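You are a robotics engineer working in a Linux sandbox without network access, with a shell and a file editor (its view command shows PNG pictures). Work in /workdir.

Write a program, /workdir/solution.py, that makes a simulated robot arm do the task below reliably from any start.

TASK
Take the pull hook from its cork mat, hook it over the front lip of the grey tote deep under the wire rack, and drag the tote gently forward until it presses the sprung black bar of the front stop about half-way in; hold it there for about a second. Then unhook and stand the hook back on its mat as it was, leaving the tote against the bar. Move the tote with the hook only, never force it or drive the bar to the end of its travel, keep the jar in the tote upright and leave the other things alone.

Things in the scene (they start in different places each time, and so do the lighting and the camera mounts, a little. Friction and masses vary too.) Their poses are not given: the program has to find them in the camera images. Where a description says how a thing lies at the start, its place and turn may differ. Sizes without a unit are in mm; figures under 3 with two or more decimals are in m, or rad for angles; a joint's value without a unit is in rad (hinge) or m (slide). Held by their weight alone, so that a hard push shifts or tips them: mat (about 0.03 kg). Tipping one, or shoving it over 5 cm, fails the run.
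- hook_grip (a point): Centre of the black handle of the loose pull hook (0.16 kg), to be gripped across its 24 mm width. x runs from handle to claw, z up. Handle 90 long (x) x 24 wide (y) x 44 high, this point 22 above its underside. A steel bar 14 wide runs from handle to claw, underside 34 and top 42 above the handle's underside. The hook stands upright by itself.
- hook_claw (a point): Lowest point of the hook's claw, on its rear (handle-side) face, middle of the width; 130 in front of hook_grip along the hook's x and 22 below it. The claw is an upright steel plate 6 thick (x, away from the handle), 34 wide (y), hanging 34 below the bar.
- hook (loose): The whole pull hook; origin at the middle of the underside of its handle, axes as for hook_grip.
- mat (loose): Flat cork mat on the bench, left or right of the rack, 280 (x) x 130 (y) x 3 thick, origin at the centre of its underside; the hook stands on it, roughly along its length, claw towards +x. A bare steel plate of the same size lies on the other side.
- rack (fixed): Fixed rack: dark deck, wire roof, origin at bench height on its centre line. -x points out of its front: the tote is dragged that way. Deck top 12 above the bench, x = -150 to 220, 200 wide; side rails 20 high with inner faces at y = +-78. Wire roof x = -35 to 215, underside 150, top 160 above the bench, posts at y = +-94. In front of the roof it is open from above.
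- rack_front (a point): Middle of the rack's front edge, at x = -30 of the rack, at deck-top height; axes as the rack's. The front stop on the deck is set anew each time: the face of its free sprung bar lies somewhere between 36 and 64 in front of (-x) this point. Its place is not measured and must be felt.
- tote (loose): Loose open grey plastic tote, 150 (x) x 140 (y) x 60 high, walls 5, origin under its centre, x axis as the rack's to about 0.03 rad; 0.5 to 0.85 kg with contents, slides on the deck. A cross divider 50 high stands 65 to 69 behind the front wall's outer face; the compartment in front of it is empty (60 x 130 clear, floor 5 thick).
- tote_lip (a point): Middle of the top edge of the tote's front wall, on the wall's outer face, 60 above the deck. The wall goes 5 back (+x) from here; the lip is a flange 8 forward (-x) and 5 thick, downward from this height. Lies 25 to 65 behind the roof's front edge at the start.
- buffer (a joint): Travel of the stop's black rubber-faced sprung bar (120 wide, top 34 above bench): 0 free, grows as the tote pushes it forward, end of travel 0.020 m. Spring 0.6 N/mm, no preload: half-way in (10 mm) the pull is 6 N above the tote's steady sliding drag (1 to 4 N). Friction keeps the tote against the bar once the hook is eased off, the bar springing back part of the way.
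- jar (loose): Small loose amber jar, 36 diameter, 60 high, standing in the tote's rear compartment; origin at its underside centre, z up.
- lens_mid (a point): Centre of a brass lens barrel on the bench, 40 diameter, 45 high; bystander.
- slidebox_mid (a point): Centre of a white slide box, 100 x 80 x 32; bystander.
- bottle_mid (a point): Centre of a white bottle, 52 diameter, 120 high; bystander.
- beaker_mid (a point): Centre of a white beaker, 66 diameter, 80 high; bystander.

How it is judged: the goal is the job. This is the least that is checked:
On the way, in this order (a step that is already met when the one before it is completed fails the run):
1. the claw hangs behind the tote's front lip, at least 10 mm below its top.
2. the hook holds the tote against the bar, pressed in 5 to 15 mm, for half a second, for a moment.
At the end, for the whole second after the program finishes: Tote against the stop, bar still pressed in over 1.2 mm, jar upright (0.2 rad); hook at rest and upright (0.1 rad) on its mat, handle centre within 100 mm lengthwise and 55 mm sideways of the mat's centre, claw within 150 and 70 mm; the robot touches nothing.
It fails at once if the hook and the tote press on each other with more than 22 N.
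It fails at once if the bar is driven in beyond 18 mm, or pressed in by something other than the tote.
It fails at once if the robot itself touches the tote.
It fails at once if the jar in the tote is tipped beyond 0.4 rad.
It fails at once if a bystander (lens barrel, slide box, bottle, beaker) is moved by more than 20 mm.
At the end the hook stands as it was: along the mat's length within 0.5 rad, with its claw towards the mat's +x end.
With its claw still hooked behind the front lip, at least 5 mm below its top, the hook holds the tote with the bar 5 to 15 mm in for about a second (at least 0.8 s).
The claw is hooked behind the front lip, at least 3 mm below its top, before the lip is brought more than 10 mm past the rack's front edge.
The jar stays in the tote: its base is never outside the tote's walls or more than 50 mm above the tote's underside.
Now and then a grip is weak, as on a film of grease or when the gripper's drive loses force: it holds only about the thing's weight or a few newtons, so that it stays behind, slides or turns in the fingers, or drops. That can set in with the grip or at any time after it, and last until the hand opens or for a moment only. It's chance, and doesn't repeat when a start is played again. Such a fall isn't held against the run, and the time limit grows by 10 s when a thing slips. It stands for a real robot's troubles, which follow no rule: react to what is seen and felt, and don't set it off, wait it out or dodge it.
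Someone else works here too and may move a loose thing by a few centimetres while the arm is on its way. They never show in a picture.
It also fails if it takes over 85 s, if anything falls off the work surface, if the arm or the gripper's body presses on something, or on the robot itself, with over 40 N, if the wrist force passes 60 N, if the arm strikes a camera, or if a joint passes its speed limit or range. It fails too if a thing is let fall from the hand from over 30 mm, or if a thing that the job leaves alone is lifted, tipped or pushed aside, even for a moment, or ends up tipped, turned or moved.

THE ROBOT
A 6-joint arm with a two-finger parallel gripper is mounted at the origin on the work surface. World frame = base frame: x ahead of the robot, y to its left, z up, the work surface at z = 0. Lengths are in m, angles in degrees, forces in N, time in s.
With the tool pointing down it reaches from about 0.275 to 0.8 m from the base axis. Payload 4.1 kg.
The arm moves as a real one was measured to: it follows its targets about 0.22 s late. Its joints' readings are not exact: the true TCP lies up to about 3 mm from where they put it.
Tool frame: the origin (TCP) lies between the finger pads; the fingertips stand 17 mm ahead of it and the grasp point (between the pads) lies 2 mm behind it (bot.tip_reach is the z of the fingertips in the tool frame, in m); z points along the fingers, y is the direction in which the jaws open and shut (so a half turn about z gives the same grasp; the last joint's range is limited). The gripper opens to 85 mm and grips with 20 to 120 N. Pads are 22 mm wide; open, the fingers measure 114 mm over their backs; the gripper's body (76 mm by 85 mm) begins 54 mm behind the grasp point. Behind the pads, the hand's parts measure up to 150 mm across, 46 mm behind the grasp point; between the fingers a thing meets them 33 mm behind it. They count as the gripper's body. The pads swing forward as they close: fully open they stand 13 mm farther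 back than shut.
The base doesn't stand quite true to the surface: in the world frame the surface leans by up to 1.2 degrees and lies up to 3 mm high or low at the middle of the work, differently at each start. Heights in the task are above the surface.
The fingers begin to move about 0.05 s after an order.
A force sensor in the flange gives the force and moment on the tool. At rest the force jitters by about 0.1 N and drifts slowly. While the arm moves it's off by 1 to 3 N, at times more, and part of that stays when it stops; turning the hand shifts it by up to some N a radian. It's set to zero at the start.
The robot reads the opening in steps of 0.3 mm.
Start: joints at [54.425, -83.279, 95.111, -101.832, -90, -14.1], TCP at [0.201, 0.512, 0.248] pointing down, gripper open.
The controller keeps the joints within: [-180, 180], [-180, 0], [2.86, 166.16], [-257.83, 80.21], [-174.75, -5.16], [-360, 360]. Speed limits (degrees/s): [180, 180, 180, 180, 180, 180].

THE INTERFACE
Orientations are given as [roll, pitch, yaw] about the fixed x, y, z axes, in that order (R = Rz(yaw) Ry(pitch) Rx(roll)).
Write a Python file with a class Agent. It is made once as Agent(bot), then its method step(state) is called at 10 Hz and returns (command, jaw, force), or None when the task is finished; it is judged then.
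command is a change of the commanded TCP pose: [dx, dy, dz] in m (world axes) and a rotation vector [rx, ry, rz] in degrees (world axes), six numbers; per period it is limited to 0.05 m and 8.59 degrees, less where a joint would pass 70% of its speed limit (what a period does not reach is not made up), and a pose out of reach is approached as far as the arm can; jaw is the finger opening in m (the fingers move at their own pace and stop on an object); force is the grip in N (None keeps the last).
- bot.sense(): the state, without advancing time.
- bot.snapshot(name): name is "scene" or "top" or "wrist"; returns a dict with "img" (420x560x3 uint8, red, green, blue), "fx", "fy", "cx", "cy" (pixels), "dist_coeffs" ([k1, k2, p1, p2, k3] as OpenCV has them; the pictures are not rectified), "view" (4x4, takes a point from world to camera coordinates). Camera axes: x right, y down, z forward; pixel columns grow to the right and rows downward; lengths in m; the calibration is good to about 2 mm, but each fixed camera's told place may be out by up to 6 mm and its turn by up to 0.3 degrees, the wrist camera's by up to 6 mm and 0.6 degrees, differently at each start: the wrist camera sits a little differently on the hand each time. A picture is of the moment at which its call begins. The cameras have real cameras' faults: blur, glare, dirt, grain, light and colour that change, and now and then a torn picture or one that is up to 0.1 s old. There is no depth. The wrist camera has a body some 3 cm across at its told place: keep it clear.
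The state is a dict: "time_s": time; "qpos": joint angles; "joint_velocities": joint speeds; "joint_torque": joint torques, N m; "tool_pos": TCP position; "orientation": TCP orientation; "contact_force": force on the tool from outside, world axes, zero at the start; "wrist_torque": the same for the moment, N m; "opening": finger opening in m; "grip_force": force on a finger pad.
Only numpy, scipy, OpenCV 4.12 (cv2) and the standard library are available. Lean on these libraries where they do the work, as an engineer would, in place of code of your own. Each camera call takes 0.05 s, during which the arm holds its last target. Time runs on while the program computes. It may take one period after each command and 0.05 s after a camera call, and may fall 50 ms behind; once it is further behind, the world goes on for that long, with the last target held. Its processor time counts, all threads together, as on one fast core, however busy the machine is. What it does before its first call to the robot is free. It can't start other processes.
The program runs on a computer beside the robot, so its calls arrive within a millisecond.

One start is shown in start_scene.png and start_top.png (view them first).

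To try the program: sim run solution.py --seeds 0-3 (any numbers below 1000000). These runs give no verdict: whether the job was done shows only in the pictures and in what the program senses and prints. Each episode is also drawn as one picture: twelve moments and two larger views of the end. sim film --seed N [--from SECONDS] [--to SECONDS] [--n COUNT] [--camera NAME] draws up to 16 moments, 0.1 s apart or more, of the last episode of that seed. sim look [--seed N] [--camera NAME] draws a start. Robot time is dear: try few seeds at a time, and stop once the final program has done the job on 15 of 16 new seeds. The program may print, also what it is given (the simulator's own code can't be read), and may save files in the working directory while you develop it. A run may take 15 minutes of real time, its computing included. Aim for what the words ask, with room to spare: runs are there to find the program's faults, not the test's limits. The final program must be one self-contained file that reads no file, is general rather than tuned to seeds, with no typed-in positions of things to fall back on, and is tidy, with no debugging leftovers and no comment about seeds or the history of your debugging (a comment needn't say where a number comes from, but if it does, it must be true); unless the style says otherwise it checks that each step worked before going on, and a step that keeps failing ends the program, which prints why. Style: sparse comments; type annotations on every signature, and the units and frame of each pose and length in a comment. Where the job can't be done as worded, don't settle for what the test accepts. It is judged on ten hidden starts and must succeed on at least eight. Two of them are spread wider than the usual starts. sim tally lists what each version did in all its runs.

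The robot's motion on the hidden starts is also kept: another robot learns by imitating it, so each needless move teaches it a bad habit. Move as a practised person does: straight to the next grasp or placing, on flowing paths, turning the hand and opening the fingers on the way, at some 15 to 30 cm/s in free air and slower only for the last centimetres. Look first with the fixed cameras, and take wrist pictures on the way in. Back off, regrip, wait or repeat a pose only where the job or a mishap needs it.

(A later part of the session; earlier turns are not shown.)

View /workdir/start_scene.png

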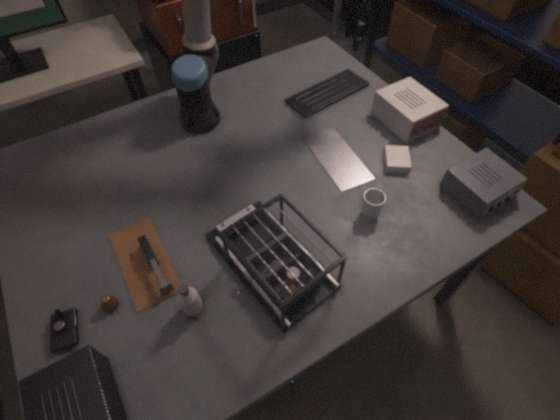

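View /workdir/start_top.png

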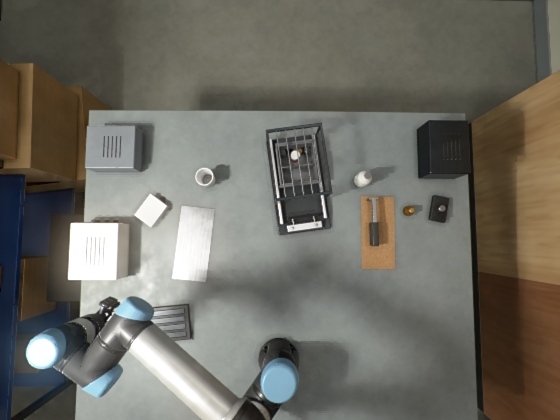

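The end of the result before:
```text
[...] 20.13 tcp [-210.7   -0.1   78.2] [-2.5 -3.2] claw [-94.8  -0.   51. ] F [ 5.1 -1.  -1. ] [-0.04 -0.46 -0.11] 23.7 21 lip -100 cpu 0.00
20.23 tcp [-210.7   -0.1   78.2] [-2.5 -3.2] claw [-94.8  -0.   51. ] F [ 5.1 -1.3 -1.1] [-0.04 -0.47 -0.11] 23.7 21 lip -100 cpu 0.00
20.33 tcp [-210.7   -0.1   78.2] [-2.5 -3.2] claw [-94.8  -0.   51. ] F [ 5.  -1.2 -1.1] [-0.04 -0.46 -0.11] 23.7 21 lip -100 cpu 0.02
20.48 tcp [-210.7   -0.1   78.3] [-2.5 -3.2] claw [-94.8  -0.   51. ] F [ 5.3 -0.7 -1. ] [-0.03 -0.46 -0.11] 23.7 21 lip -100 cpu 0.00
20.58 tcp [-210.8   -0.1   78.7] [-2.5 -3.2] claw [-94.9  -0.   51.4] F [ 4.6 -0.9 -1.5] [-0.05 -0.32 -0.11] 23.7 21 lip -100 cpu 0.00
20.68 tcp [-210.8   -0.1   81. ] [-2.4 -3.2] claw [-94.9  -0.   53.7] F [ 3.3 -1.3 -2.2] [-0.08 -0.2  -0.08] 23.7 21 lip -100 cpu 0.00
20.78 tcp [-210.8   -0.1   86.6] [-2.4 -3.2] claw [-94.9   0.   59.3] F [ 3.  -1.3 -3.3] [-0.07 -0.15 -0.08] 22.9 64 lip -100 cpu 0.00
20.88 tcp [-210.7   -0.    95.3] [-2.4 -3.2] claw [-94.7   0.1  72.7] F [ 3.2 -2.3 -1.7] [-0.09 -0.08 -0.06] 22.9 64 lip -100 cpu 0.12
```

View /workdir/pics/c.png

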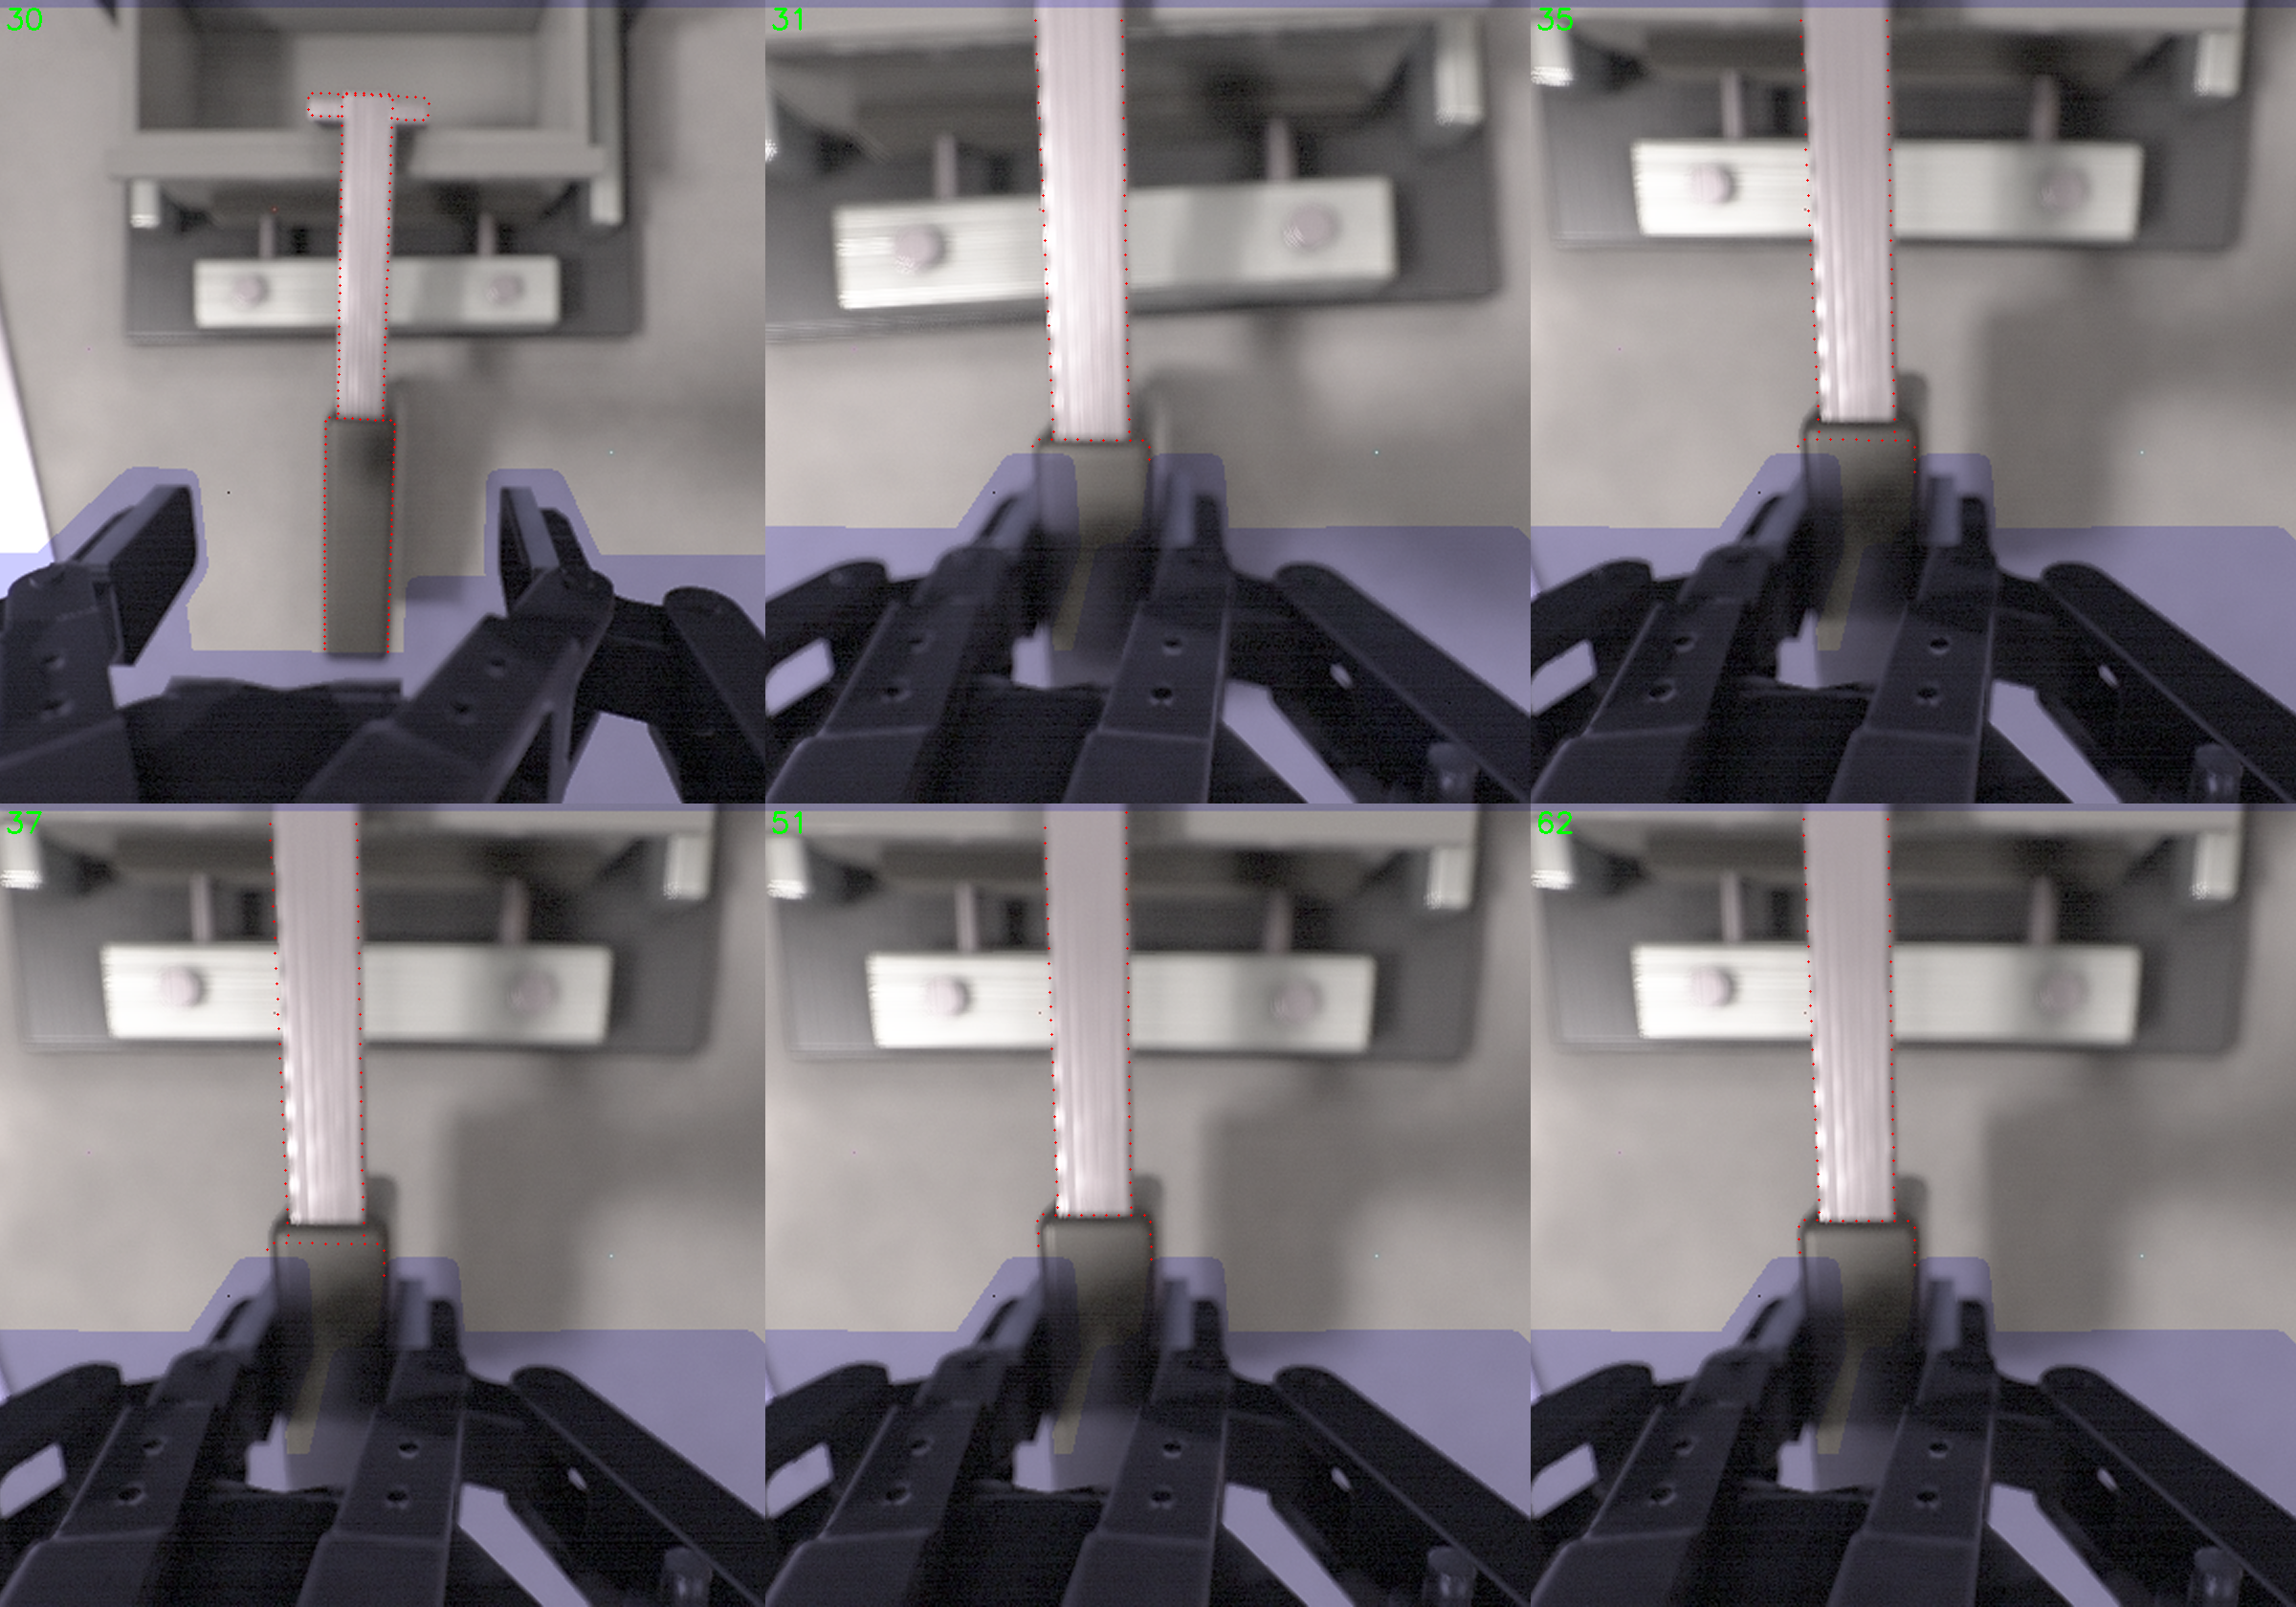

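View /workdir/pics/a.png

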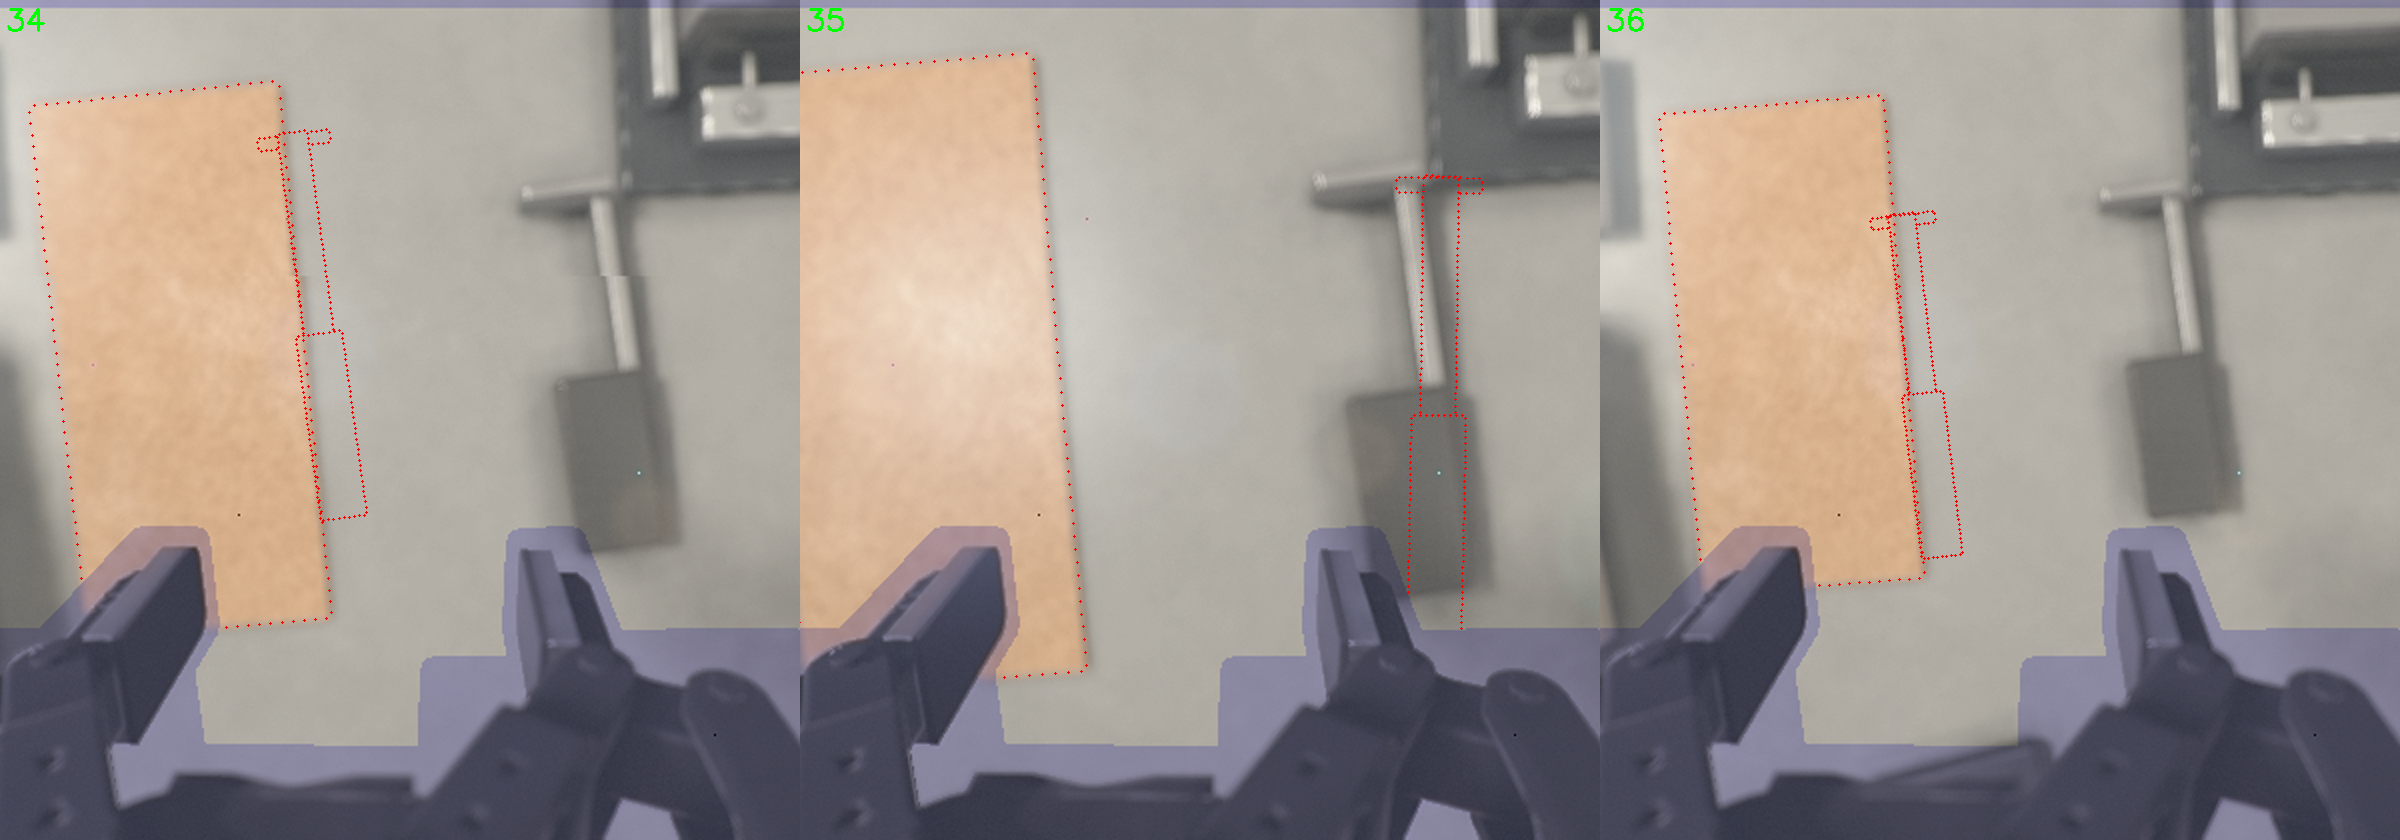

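```bash
cd /workdir && cat -n p_vision.py
```

```bash
cd /workdir && cat -n p_agent.py | head -330
```

```bash
cd /workdir && cat -n p_agent.py | tail -n +331; cat p_log.py p_hack.py; cat rep.py ts.py rods.py; sim tally
```

```text
     1	"""Drag a tote against its sprung stop with a pull hook, then put the hook back.
     2	
     3	Lengths are in m, angles in rad, forces in N and times in s, unless a comment says otherwise.
     4	A pose is a 4x4 matrix from a thing's own frame to the world frame, unless a comment names another.
     5	"""
     6	import itertools
     7	from typing import Any, Iterator, Optional, Sequence
     8	
     9	import cv2
    10	import numpy as np
    11	from scipy.spatial.transform import Rotation
    12	
    13	cv2.setNumThreads(1)
    14	
    15	Array = np.ndarray
    16	Steps = Iterator[None]  # yields once per control period
    17	
    18	PERIOD = 0.1  # s
    19	LAG = 0.25  # s, from a target to the arm being there
    20	LEAN = np.radians(15)  # rad, the hand leans back from the claw to stay clear of the roof
    21	GRIP_AT = np.array([0.015, 0.0, 0.027])  # m, TCP in the hook frame
    22	BALANCE = np.array([0.02, 0.0, 0.026])  # m, rough centre of mass in the hook frame
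    23	NECK = np.array([0.042, 0.0, 0.042])  # m, hook frame: where the top of the bar meets the handle
    24	CLAW = np.array([0.130, 0.0, 0.0])  # m, foot of the claw's rear face in the hook frame
    25	# m, hook frame: points along the undersides of handle, bar and claw
    26	UNDERSIDE = np.array([(x, 0, 0.034 * (0.046 < x < 0.131)) for x in np.arange(-0.045, 0.137, 0.003)])
    27	DEEPEST = -0.064  # m, rack x of the TCP up to which the hand clears the roof
    28	HOVER = 0.065  # m, height of the TCP above the grasp until the wrist camera has confirmed it
    29	JAW_OPEN = 0.070  # m
    30	GRIP_FORCE = 60.0  # N
    31	MAT_TOP = 0.003  # m, mat frame
    32	LIP_TOP = 0.072  # m, rack frame
    33	WALL = 0.005  # m, thickness of the tote's front wall
    34	ENTRY_Z = LIP_TOP + 0.017  # m, rack frame: claw's foot midway between lip and roof
    35	CARRY_Z = ENTRY_Z + 0.004  # m, rack frame: the hook's underside while it is carried
    36	HOOKED_Z = LIP_TOP - 0.021  # m, rack frame: claw's foot while dragging
    37	GATE_X = -0.075  # m, rack frame: a claw in front of this is clear of the roof and its posts
    38	MOUNT_TO_BAR = 0.044  # m, rack x from the middle of the stop's mount to the free bar's face
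    39	SPRING = 600.0  # N/m
    40	PRESS = 0.010  # m
    41	
    42	
    43	def pose(x: float = 0.0, y: float = 0.0, z: float = 0.0, yaw: float = 0.0, pitch: float = 0.0,
    44	         roll: float = 0.0) -> Array:
    45	    T = np.eye(4)
    46	    T[:3, :3] = Rotation.from_euler("ZYX", [yaw, pitch, roll]).as_matrix()
    47	    T[:3, 3] = x, y, z
    48	    return T
    49	
    50	
    51	def unpose(T: Array) -> Array:
    52	    """The six arguments of pose() that give T."""
    53	    return np.r_[T[:3, 3], Rotation.from_matrix(T[:3, :3]).as_euler("ZYX")]
    54	
    55	
    56	def nudge(T: Array, d: Array) -> Array:
    57	    """T moved by d: a shift (m) and a rotation vector (rad), both in T's own frame."""
    58	    D = np.eye(4)
    59	    D[:3, :3] = cv2.Rodrigues(np.array(d[3:], float))[0]
    60	    D[:3, 3] = d[:3]
    61	    return T @ D
    62	
    63	
    64	def apply(T: Array, p: Array) -> Array:
    65	    return np.einsum("ij,...j->...i", T[:3, :3], p) + T[:3, 3]
    66	
    67	
    68	def span(low: float, high: float, step: float) -> Array:
    69	    return np.arange(low, high + step / 2, step)
    70	
    71	
    72	def grid(x: Sequence = (0,), y: Sequence = (0,), z: Sequence = (0,), pitch: Sequence = (0,),
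    73	         yaw: Sequence = (0,)) -> Array:
    74	    """All combinations, as rows for nudge()."""
    75	    return np.stack(np.meshgrid(x, y, z, [0.0], pitch, yaw, indexing="ij"), -1).reshape(-1, 6)
    76	
    77	
    78	def tool_pose(state: dict) -> Array:
    79	    return pose(*state["tool_pos"], *np.radians(state["orientation"][::-1]))
    80	
    81	
    82	def home_on_mat(start: Array) -> Array:
    83	    """The hook's starting pose, drawn in to where it stands well on the mat; both in the mat frame."""
    84	    x, y, _, yaw, _, _ = unpose(start)
    85	    way = pose(yaw=np.pi * round(yaw / np.pi))
    86	    x, y, _, yaw, _, _ = unpose(way @ start)
    87	    return way @ pose(np.clip(x, -0.06, -0.025), np.clip(y, -0.02, 0.02), MAT_TOP, np.clip(yaw, -0.12, 0.12))
    88	
    89	
    90	def settle(hook: Array, blocks: Array) -> Array:
    91	    """The upright hook lowered and pitched until it rests on blocks (m) or the plane z = 0, all in one frame."""
    92	    x, y, _ = apply(hook, NECK)
    93	    level = pose(x, y, 0, unpose(hook)[3])
    94	    pitches = span(-0.65, 0.3, 0.005)
    95	    turns = Rotation.from_euler("y", pitches).as_matrix()
    96	    p = apply(level, np.einsum("kij,nj->kni", turns, np.vstack([UNDERSIDE, BALANCE]) - NECK))
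    97	    under = p[:, :-1, None, :2]
    98	    ground = (((under >= blocks[:, 0, :2]) & (under <= blocks[:, 1, :2])).all(3) * blocks[:, 1, 2]).max(2)
    99	    heights = (ground - p[:, :-1, 2]).max(1)
   100	    energy = heights + p[:, -1, 2]
   101	    k = abs(pitches - unpose(hook)[4]).argmin()
   102	    for _ in pitches:
   103	        low = max(k - 3, 0)
   104	        k = low + energy[low:k + 4].argmin()
   105	    return level @ pose(z=heights[k], pitch=pitches[k]) @ pose(*-NECK)
   106	
   107	
   108	inv = np.linalg.inv
   109	FLIP = pose(roll=np.pi)  # tool frame in a frame whose z points up the hand
   110	GRASP = pose(*GRIP_AT, pitch=-LEAN) @ FLIP  # tool pose in the hook frame
   111	
   112	
   113	# ---------------------------------------------------------------- vision
   114	
   115	class Picture:
   116	    """A camera image with its calibration; pixels marked in `blind` show the hand."""
   117	
   118	    def __init__(self, shot: dict, correction: Array = np.eye(4)) -> None:
   119	        self.tone = np.sqrt(cv2.GaussianBlur(shot["img"].astype(np.float32), (0, 0), 0.9) + 4)
   120	        self.focal = np.array([shot["fx"], shot["fy"]])
   121	        self.centre = np.array([shot["cx"], shot["cy"]])
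   122	        self.distortion = shot["dist_coeffs"]
   123	        self.view = correction @ shot["view"]  # world to camera
   124	        self.blind = np.ones(self.tone.shape[:2], np.uint8)
   125	        self.blind[4:-4, 4:-4] = 0
   126	
   127	    def project(self, p: Array, T: Array) -> Array:
   128	        """Pixels of the points p (m, frame of the pose T)."""
   129	        q = apply(self.view @ T, p)
   130	        depth = np.maximum(q[..., 2], 1e-3)
   131	        x, y = np.clip(q[..., 0] / depth, -1.1, 1.1), np.clip(q[..., 1] / depth, -0.9, 0.9)
   132	        k1, k2, p1, p2, k3 = self.distortion
   133	        r = x * x + y * y
   134	        gain = 1 + r * (k1 + r * (k2 + r * k3))
   135	        u = x * gain + 2 * p1 * x * y + p2 * (r + 2 * x * x)
   136	        v = y * gain + 2 * p2 * x * y + p1 * (r + 2 * y * y)
   137	        return np.stack([u, v], -1) * self.focal + self.centre
   138	
   139	    def eye(self, T: Array) -> Array:
   140	        """The camera's place (m) in the frame of the pose T."""
   141	        return inv(self.view @ T)[:3, 3]
   142	
   143	    def sample(self, uv: Array) -> Array:
   144	        return cv2.remap(self.tone, uv.astype(np.float32), None, cv2.INTER_LINEAR,
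   145	                         borderMode=cv2.BORDER_REPLICATE)
   146	
   147	    def shows(self, uv: Array) -> Array:
   148	        u, v = np.moveaxis(np.clip(uv, 0, np.array(self.blind.shape[::-1]) - 1).astype(int), -1, 0)
   149	        return self.blind[v, u] == 0
   150	
   151	    def cover(self, boxes: Array, T: Array) -> None:
   152	        """Mark boxes (m, frame of the pose T) as blind."""
   153	        for box in boxes:
   154	            corners = np.array(list(itertools.product(*box.T)))
   155	            if apply(self.view @ T, corners)[:, 2].max() < 0.02:
   156	                continue
   157	            uv = self.project(corners, T)
   158	            hull = cv2.convexHull(uv.astype(np.int32))
   159	            cv2.fillConvexPoly(self.blind, hull, 1)
   160	            cv2.polylines(self.blind, [hull], True, 1, 11)
   161	
   162	
   163	def boxes_from_mm(rows: Sequence) -> Array:
   164	    """Rows of (x0, x1, y0, y1, z0, z1) in mm, as pairs of opposite corners in m."""
   165	    return np.reshape(rows, (-1, 3, 2)).transpose(0, 2, 1) / 1000
   166	
   167	
   168	def hidden(p: Array, eye: Array, boxes: Array) -> Array:
   169	    """Which of the points p lie behind a box as seen from eye; all in m, in one frame."""
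   170	    t = (boxes[None] - p[:, None, None]) / ((eye - p)[:, None, None] + 1e-9)
   171	    near, far = t.min(2).max(2), t.max(2).min(2)
   172	    return ((near < far) & (far > 0)).any(1)
   173	
   174	
   175	class Shape:
   176	    """Boxes (mm, own frame) that show by their outline or their top face, with edge points spacing (m) apart."""
   177	
   178	    def __init__(self, outlines: Sequence, tops: Sequence, spacing: float, colours: Array = np.eye(3)) -> None:
   179	        self.colours = np.array(colours, np.float32)  # rows: the mixes of red, green and blue its edges show in
   180	        self.boxes = boxes_from_mm([*outlines, *tops])
   181	        unit, rows = np.eye(3), []
   182	        for k, box in enumerate(self.boxes):
   183	            top = k >= len(outlines)
   184	            for axis, i, j in itertools.product(range(3), (0, 1), (0, 1)):
   185	                a, b = (m for m in range(3) if m != axis)
   186	                if top and (axis == 2 or j == 0):
   187	                    continue
   188	                length = box[1, axis] - box[0, axis]
   189	                count = max(1, round(length / spacing))
   190	                for s in (np.arange(count) + 0.5) / count:
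   191	                    p = unit[axis] * (box[0, axis] + s * length) + unit[a] * box[i, a] + unit[b] * box[j, b]
   192	                    rows.append(np.r_[p, unit[axis], unit[a] * (2 * i - 1), unit[b] * (2 * j - 1), top])
   193	        self.points, self.along, self.face_a, self.face_b, top = np.split(np.array(rows), [3, 6, 9, 12], 1)
   194	        self.top = top[:, 0] > 0
   195	
   196	    def edges(self, pic: Picture, T: Array) -> tuple[Array, Array, Array, Array]:
   197	        """The edge points in sight (m, own frame), their pixels, image normals and weights.
   198	
   199	        Lengthwise edges share one half of the weight and crosswise edges the other.
   200	        """
   201	        eye, uv = pic.eye(T), pic.project(self.points, T)
   202	        ray = eye - self.points
   203	        outline = (ray * self.face_a).sum(1) * (ray * self.face_b).sum(1) < 0
   204	        k = np.flatnonzero((outline | self.top) & pic.shows(uv))
   205	        k = k[~hidden(self.points[k] + 5e-4 * (self.face_a[k] + self.face_b[k]), eye, self.boxes)]
   206	        d = pic.project(self.points[k] + 1e-3 * self.along[k], T) - uv[k]
   207	        lengthwise = self.along[k, 0] > 0
   208	        weight = 0.5 / np.maximum(np.where(lengthwise, lengthwise.sum(), (~lengthwise).sum()), 6)
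   209	        return self.points[k], uv[k], d[:, ::-1] * (-1, 1) / (np.hypot(*d.T)[:, None] + 1e-9), weight
   210	
   211	
   212	MAT = Shape([], [(-140, 140, -65, 65, 0, 3)], 0.006, np.array([[1.5, 0, -1.5]]))
   213	# The handle's edges are rounded, so its top looks a little smaller than it is.
   214	HOOK = Shape([], [(-44.5, 42, -10.8, 10.8, 0, 43), (42, 136, -7, 7, 34, 42), (130, 136, -17, 17, 0, 40)], 0.0025)
   215	PADS = Shape([(-10.5, 10.5, y, y + 7, -30, 1.5) for y in (-49.7, 42.7)], [], 0.002)  # tool frame, jaws open
   216	RACK_FRAME = ([(-150, 220, -100, 100, 0, 12)] + [(x, x + 10, -99, 99, 150, 160) for x in (-35, 205)]
   217	              + [(-34, 214, y, y + 8, 150, 160) for y in (-98.5, 90.5)]
   218	              + [(-34, -26, y, y + 8, 12, 150) for y in (-98, 90)])  # mm, rack frame: deck, roof and posts
   219	RAILS = [(-111, 215, y, y + 10.5, 12, 31) for y in (-88.5, 78)]  # mm, rack frame
   220	RACK = Shape(RACK_FRAME, RAILS, 0.007)
   221	ROOF = boxes_from_mm([(x, x + 64, -100, 100, 150, 160) for x in range(-39, 215, 64)])  # m, rack frame
   222	# Light bands across the rack: (x0, x1, z) in m; x from the tote's lip or the mount's middle, z in the rack frame.
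   223	TOTE_BANDS = ((-0.008, 0.005, LIP_TOP), (0.065, 0.069, 0.062), (0.145, 0.158, LIP_TOP))
   224	MOUNT_BANDS = ((-0.012, 0.012, 0.034),)
   225	MOUNT_RANGE = span(-0.145, -0.1, 0.0005)  # m, rack x: all the places the stop can be set to
   226	LIP_RANGE = span(-0.115, 0.075, 0.001)  # m, rack x: all the way the tote can slide
   227	
   228	
   229	def hand_boxes(opening: float) -> Array:
   230	    """The fingers, their links and the palm (m, tool frame) at an opening (m)."""
   231	    half = 500 * opening
   232	    tip = 17 - 15 * (opening / 0.085) ** 2
   233	    side = [(-11, 11, half, half + 12, -40, tip), (-14, 14, half - 2, 75, -70, tip - 42),
   234	            (-18, 18, half / 2, 75, -70, tip - 54)]
   235	    other = [(x0, x1, -y1, -y0, z0, z1) for x0, x1, y0, y1, z0, z1 in side]
   236	    return boxes_from_mm([*side, *other, (-18, 18, -75, 75, -90, -64)])
   237	
   238	
   239	def contrast(shape: Shape, pic: Picture, uv: Array, normal: Array, reach: int) -> Array:
   240	    """Edge strength across each point, from -reach to reach pixels along its normal."""
   241	    line = uv[:, None] + np.arange(-reach - 1, reach + 2)[:, None] * normal[:, None]
   242	    side = normal[:, None, ::-1] * (1.2, -1.2)
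   243	    tone = (pic.sample(line + side) + pic.sample(line - side)) / 2
   244	    return np.linalg.norm((tone[:, 2:] - tone[:, :-2]) @ shape.colours.T, axis=2) * pic.shows(line[:, 1:-1])
   245	
   246	
   247	def sensitivity(pic: Picture, T: Array, p: Array, normal: Array) -> Array:
   248	    """Pixels that each point p (m, frame of T) moves along its normal per unit of nudge."""
   249	    shifts = np.broadcast_to(np.eye(3)[:, None], (3, len(p), 3))
   250	    moved = pic.project(p + 1e-4 * np.concatenate([shifts, np.cross(shifts, p)]), T)
   251	    return ((moved - pic.project(p, T)) * normal).sum(2).T / 1e-4
   252	
   253	
   254	def evidence(shape: Shape, pic: Picture, T: Array) -> float:
   255	    """How strongly the picture shows the shape's edges at the pose T, from 0 to 1."""
   256	    p, uv, normal, weight = shape.edges(pic, T)
   257	    return float(np.tanh(contrast(shape, pic, uv, normal, 1).max(1) / 2.5) @ weight) if len(p) else 0.0
   258	
   259	
   260	def search(shape: Shape, pic: Picture, T: Array, nudges: Array) -> Array:
   261	    """The one of the small nudges of the pose T that lays the shape's edges best on the picture's."""
   262	    edges = shape.edges(pic, T)
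   263	    if len(edges[0]) < 10:
   264	        return np.zeros(6)
   265	    p, uv, normal, weight = (a[::1 + len(a) * len(nudges) // 800_000] for a in edges)
   266	    shift = nudges.astype(np.float32) @ sensitivity(pic, T, p, normal).T.astype(np.float32)
   267	    reach = min(int(abs(shift).max()) + 1, 130)
   268	    strength = np.tanh(contrast(shape, pic, uv, normal, reach) / 2.5)
   269	    column = np.clip(shift + (reach + 0.5), 0, 2 * reach).astype(np.int32)
   270	    return nudges[(strength[np.arange(len(p)), column] @ weight).argmax()]
   271	
   272	
   273	def fit(shape: Shape, pic: Picture, prior: Array, sigma: Sequence, start: Optional[Array] = None,
   274	        reaches: Sequence = (4, 3, 2)) -> tuple[Array, float]:
   275	    """The shape's pose, and the share of its edges found there. sigma and start are nudges of the prior."""
   276	    stiffness = np.array(sigma, float) ** -2
   277	    d = np.zeros(6) if start is None else start.copy()
   278	    for reach in reaches:
   279	        T = nudge(prior, d)
   280	        p, uv, normal, weight = shape.edges(pic, T)
   281	        if len(p) < 10:
   282	            return prior, 0.0
   283	        strength = contrast(shape, pic, uv, normal, reach + 1)
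   284	        before, here, after = strength[:, :-2], strength[:, 1:-1], strength[:, 2:]
   285	        peaks = here * ((here >= before) & (here > after))
   286	        pixels = np.arange(-reach, reach + 1)
   287	        best = np.arange(len(p)), (peaks * np.exp(-(pixels / reach) ** 2)).argmax(1)
   288	        bend = np.minimum(before[best] - 2 * here[best] + after[best], -1e-6)
   289	        offset = pixels[best[1]] + np.clip(0.5 * (before[best] - after[best]) / bend, -0.5, 0.5)
   290	        trust = np.clip((peaks[best] - 0.15) / 0.45, 0, 1)
   291	        J, step = sensitivity(pic, T, p, normal), np.zeros(6)
   292	        for scale in (1.5 * reach, reach, 0.6 * reach):
   293	            w = 0.25 * trust / (1 + ((offset - J @ step) / scale) ** 2) ** 2
   294	            step = np.linalg.solve(J.T @ (w[:, None] * J) + np.diag(stiffness), J.T @ (w * offset) - stiffness * d)
   295	        d += step
   296	    return nudge(prior, d), float(weight @ (trust * (abs(offset - J @ step) < 1.4)))
   297	
   298	
   299	class Plan:
   300	    """A picture laid flat on the xy plane of a pose, over the ranges x and y (m, that frame)."""
   301	
   302	    def __init__(self, pic: Picture, T: Array, x: Sequence, y: Sequence, cell: float) -> None:
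   303	        self.T, self.cell = T, cell
   304	        self.xs, self.ys = span(*x, cell), span(*y, cell)
   305	        X, Y = np.meshgrid(self.xs, self.ys)
   306	        uv = pic.project(np.stack([X, Y, 0 * X], -1), T)
   307	        seen, level = pic.shows(uv), 2 * np.log(pic.sample(uv))
   308	        seen.flat[0] |= not seen.any()
   309	        light, warmth = level.mean(2), level[..., 0] - level[..., 2]
   310	        self.light = np.where(seen, light - np.median(light[seen]), 0).astype(np.float32)
   311	        self.dark = np.where(seen, np.clip(-self.light, -0.2, 1.0), 0.1).astype(np.float32)
   312	        self.cork = np.where(seen, np.clip((warmth - np.percentile(warmth[seen], 20)) / 0.4, 0, 1), 0.5).astype(np.float32)
   313	
   314	    def match(self, layers: Sequence, yaws: Array, count: int = 1) -> list[tuple[Array, float]]:
   315	        """The best distinct poses and scores of a pattern: per map, strips (x0, x1, half width in m; weight)."""
   316	        rows, columns = self.dark.shape
   317	        pad = int(max(max(-x0, x1) for _, strips in layers for x0, x1, _, _ in strips) / self.cell) + 2
   318	        peaks = []
   319	        for yaw in yaws:
   320	            c, s = np.cos(yaw), np.sin(yaw)
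   321	            turn = np.array([[c, -s], [s, c]])
   322	            width, height = (abs(turn) @ (columns, rows)).astype(int)
   323	            origin = np.array([columns - 1, rows - 1]) / 2 - turn @ (width / 2 + pad, height / 2 + pad)
   324	            score = np.zeros((height, width), np.float32)
   325	            for feature, strips in layers:
   326	                turned = cv2.warpAffine(feature, np.c_[turn, origin], (width + 2 * pad, height + 2 * pad),
   327	                                        flags=cv2.INTER_LINEAR | cv2.WARP_INVERSE_MAP, borderValue=cv2.mean(feature))
   328	                for x0, x1, half, weight in strips:
   329	                    size = (2 * int((x1 - x0) / 2 / self.cell) + 1, 2 * int(half / self.cell) + 1)
   330	                    left = pad + round((x0 + x1) / 2 / self.cell)
   331	                    score += weight * cv2.blur(turned, size)[pad:pad + height, left:left + width]
   332	            for _ in range(count):
   333	                _, value, _, where = cv2.minMaxLoc(score)
   334	                cv2.circle(score, where, 6, -99.0, -1)
   335	                x, y = (origin + turn @ np.add(where, pad)) * self.cell + (self.xs[0], self.ys[0])
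   336	                peaks.append((value, x, y, yaw))
   337	        kept: list[tuple] = []
   338	        for peak in sorted(peaks, reverse=True):
   339	            if len(kept) < count and all(np.hypot(peak[1] - x, peak[2] - y) > 0.02 for _, x, y, _ in kept):
   340	                kept.append(peak)
   341	        return [(self.T @ pose(x, y, 0, yaw), value) for value, x, y, yaw in kept]
   342	
   343	
   344	def find_mat(pic: Picture, near: Array, x: Sequence = (-0.22, 0.22), y: Sequence = (-0.15, 0.15),
   345	             turn: float = 0.2) -> tuple[Array, float]:
   346	    """The mat's pose and fit, sought within the ranges x, y (m) and turn (rad) of the pose near."""
   347	    plan = Plan(pic, near, x, y, 0.006)
   348	    T, score = plan.match([(plan.cork, [(-0.14, 0.14, 0.065, 3), (-0.16, 0.16, 0.085, -3)])], span(-turn, turn, 0.05))[0]
   349	    if score < 0.2:
   350	        return near, 0.0
   351	    start = search(MAT, pic, T, grid(span(-0.03, 0.03, 0.002), span(-0.008, 0.008, 0.002), [-0.006, 0, 0.006],
   352	                                     yaw=span(-0.06, 0.06, 0.02)))
   353	    return fit(MAT, pic, T, (0.05, 0.02, 0.006, 0.01, 0.01, 0.1), start)
   354	
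   355	
   356	def fit_hook(pic: Picture, T: Array, slack: float = 1.0) -> tuple[Array, float]:
   357	    """Pose and fit of the hook near the pose T; slack scales how far from it."""
   358	    nudges = grid(span(-0.014 * slack, 0.014 * slack, 0.001), span(-0.0045 * slack, 0.0045 * slack, 0.0012),
   359	                  yaw=span(-0.045 * slack, 0.045 * slack, 0.012))
   360	    sigma = (0.03, 0.03, 0.001 * slack ** 2, 0.002 * slack, 0.002 * slack ** 2, 0.3)
   361	    return fit(HOOK, pic, T, sigma, search(HOOK, pic, T, nudges), (3, 2, 2))
   362	
   363	
   364	def find_hook(pic: Picture, near: Array, x: Sequence, y: Sequence, yaws: Array) -> tuple[Array, float]:
   365	    """Pose and fit of the hook standing on the xy plane of the pose near, within x, y (m) and yaws (rad)."""
   366	    plan = Plan(pic, near @ pose(z=0.04), x, y, 0.0035)
   367	    T, _ = plan.match([(plan.dark, [(-0.045, 0.045, 0.013, 1), (-0.06, 0.06, 0.028, -1)]),
   368	                       (plan.cork, [(-0.045, 0.045, 0.012, -1), (0.045, 0.135, 0.007, -1), (-0.06, 0.15, 0.028, 2)])],
   369	                      yaws)[0]
   370	    return fit_hook(pic, T @ pose(z=-0.04))
   371	
   372	
   373	def neck_candidates(pic: Picture, near: Array) -> list[Array]:
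   374	    """Poses of places around the pose near at which a dark handle joins a light bar, on whatever ground."""
   375	    plan = Plan(pic, near @ pose(z=NECK[2]), (-0.2, 0.24), (-0.17, 0.17), 0.003)
   376	    whole = [(-0.085, -0.003, 0.01, -2), (-0.097, -0.003, 0.023, 1.5), (0.003, 0.088, 0.007, 1.5), (0.003, 0.088, 0.02, -1),
   377	             (-0.018, -0.003, 0.007, -0.5), (0.003, 0.018, 0.007, 0.5)]
   378	    middle = [(-0.04, -0.003, 0.01, -2), (-0.04, -0.003, 0.02, 1), (0.003, 0.06, 0.007, 2), (0.003, 0.06, 0.016, -1)]
   379	    return [T for strips in (whole, middle) for T, _ in plan.match([(plan.light, strips)], span(-1.0, 1.0, 0.08), 5)]
   380	
   381	
   382	def hook_score(pic: Picture, T: Array, share: float, needed: float) -> float:
   383	    """Rank of a fit of the hook at the pose T; nothing unless the needed part of it is in sight."""
   384	    in_sight = len(HOOK.edges(pic, T)[0]) / len(HOOK.points)
   385	    return share * evidence(HOOK, pic, T) * min(in_sight, 0.7) if share > 0.55 and in_sight > needed else 0.0
   386	
   387	
   388	def find_slip(pic: Picture, held: Array) -> Optional[Array]:
   389	    """The hook's pose if the picture shows it slid or turned in the fingers from the pose held."""
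   390	    # Patches (m, hook frame) either side of where the black handle meets the steel bar.
   391	    patches = np.array([[(x + dx, y, 0.042) for dx in (0, 0.001, 0.002) for y in (-0.003, 0, 0.003)]
   392	                        for x in (0.036, 0.0455)])
   393	    uv = pic.project(patches, held)
   394	    if not pic.shows(uv[1]).all():
   395	        return None
   396	    handle, bar = pic.sample(uv).mean((1, 2))
   397	    slides, pitches = ((-0.003, 0.003), [0.0]) if bar > 1.12 * handle else ((-0.008, 0.04), [0.0, 0.25, 0.5])
   398	    nudges = grid(span(*slides, 0.001), z=span(-0.024, 0.006, 0.002), pitch=span(-0.12, 0.18, 0.03))
   399	    best, _ = fit(HOOK, pic, held, (0.001, 0.0005, 0.001, 0.001, 0.01, 0.003), reaches=(3, 2))
   400	    needed = 1.15 * evidence(HOOK, pic, best) + 0.03
   401	    for pitch in pitches:
   402	        T = held @ pose(*GRIP_AT, pitch=pitch) @ pose(*-GRIP_AT)
   403	        T, share = fit(HOOK, pic, T, (0.02, 0.0002, 0.006, 0.001, 0.1, 0.002), search(HOOK, pic, T, nudges), (3, 2))
   404	        strength = evidence(HOOK, pic, T)
   405	        if share > 0.55 and strength > needed:
   406	            best, needed = T, strength
   407	    slide, _, sink = apply(inv(held) @ best, GRIP_AT) - GRIP_AT
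   408	    dip = apply(inv(held) @ best, CLAW)[2]
   409	    # Height and pitch are read off the sides of the bar, which takes most of its length.
   410	    bar_in_sight = pic.shows(pic.project(np.array([0.105, 0, 0.042]), held))
   411	    turned = bar_in_sight and (abs(sink) > 0.008 or abs(dip) > 0.012)
   412	    return best if turned or abs(slide) > 0.0035 else None
   413	
   414	
   415	def find_rack(pic: Picture) -> tuple[Array, float]:
   416	    """The rack's pose and fit, from the top camera."""
   417	    plan = Plan(pic, np.eye(4), (0.25, 0.98), (-0.45, 0.45), 0.008)
   418	    strips = [(-0.15, 0.25, 0.1, 3), (-0.175, 0.275, 0.125, -3), (-0.15, -0.04, 0.1, 0.5), (-0.2, -0.155, 0.1, -0.5)]
   419	    T, _ = plan.match([(plan.dark, strips)], span(-0.48, 0.48, 0.06))[0]
   420	    T = nudge(T, search(RACK, pic, T, grid(y=span(-0.054, 0.054, 0.002), yaw=span(-0.16, 0.16, 0.01))))
   421	    fits = []
   422	    for x in span(-0.08, 0.08, 0.032):  # many crosswise edges look alike, so each stretch offers its best
   423	        start = T @ pose(x)
   424	        start = nudge(start, search(RACK, pic, start, grid(span(-0.018, 0.018, 0.002), span(-0.006, 0.006, 0.002),
   425	                                                           yaw=span(-0.03, 0.03, 0.01))))
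   426	        fits.append(fit(RACK, pic, start, (0.02, 0.02, 0.002, 0.004, 0.004, 0.1), reaches=(3, 2)))
   427	    T = max(fits, key=lambda f: f[1] * evidence(RACK, pic, f[0]))[0]
   428	    start = search(RACK, pic, T, grid(y=span(-0.024, 0.024, 0.001), yaw=span(-0.06, 0.06, 0.01)))
   429	    return fit(RACK, pic, T, (0.02, 0.02, 0.002, 0.004, 0.004, 0.1), start, (3, 2))
   430	
   431	
   432	def find_bands(pic: Picture, rack: Array, bands: Sequence, xs: Array) -> tuple[float, float]:
   433	    """The x among xs (m, rack frame) at which light bands across the rack show best, and their contrast."""
   434	    ys = np.r_[span(-0.056, -0.016, 0.004), span(0.016, 0.056, 0.004)]
   435	    eye, total = pic.eye(rack), np.zeros(len(xs))
   436	    for x0, x1, z in bands:
   437	        half = abs(eye[2] - z) / pic.focal[1]
   438	        for edge, sign in ((x0, 1), (x1, -1)):
   439	            tones, seen = [], True
   440	            for x in (xs + edge - half, xs + edge + half):
   441	                uv = pic.project(np.stack(np.broadcast_arrays(x[:, None], ys, z), -1), rack)
   442	                behind_roof = hidden(np.c_[x, 0 * x, 0 * x + z], eye, RACK.boxes[1:3])
   443	                seen = seen & pic.shows(uv) & ~behind_roof[:, None]
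   444	                tones.append(pic.sample(uv).mean(2))
   445	            rise = np.clip(sign * (tones[1] - tones[0]), -2, 2) * seen
   446	            total += rise.sum(1) / np.maximum(seen.sum(1), 8)
   447	    total = cv2.GaussianBlur(total[:, None], (1, 5), 0)[:, 0]
   448	    return float(xs[total.argmax()]), float(total.max())
   449	
   450	
   451	def survey(pic: Picture) -> tuple[Array, Array, float]:
   452	    """Poses of the mat and the hook on it, and the poorer of their fits, from the top camera."""
   453	    mat, mat_fit = find_mat(pic, np.eye(4), (0.1, 0.85), (-0.68, 0.68), 0.55)
   454	    mat = pose(*mat[:2, 3], 0, unpose(mat)[3])
   455	    turns = span(-0.72, 0.72, 0.06)
   456	    hook, hook_fit = find_hook(pic, mat @ pose(z=MAT_TOP), (-0.18, 0.18), (-0.11, 0.11), np.r_[turns, turns + np.pi])
   457	    return mat, hook, min(mat_fit, hook_fit)
```

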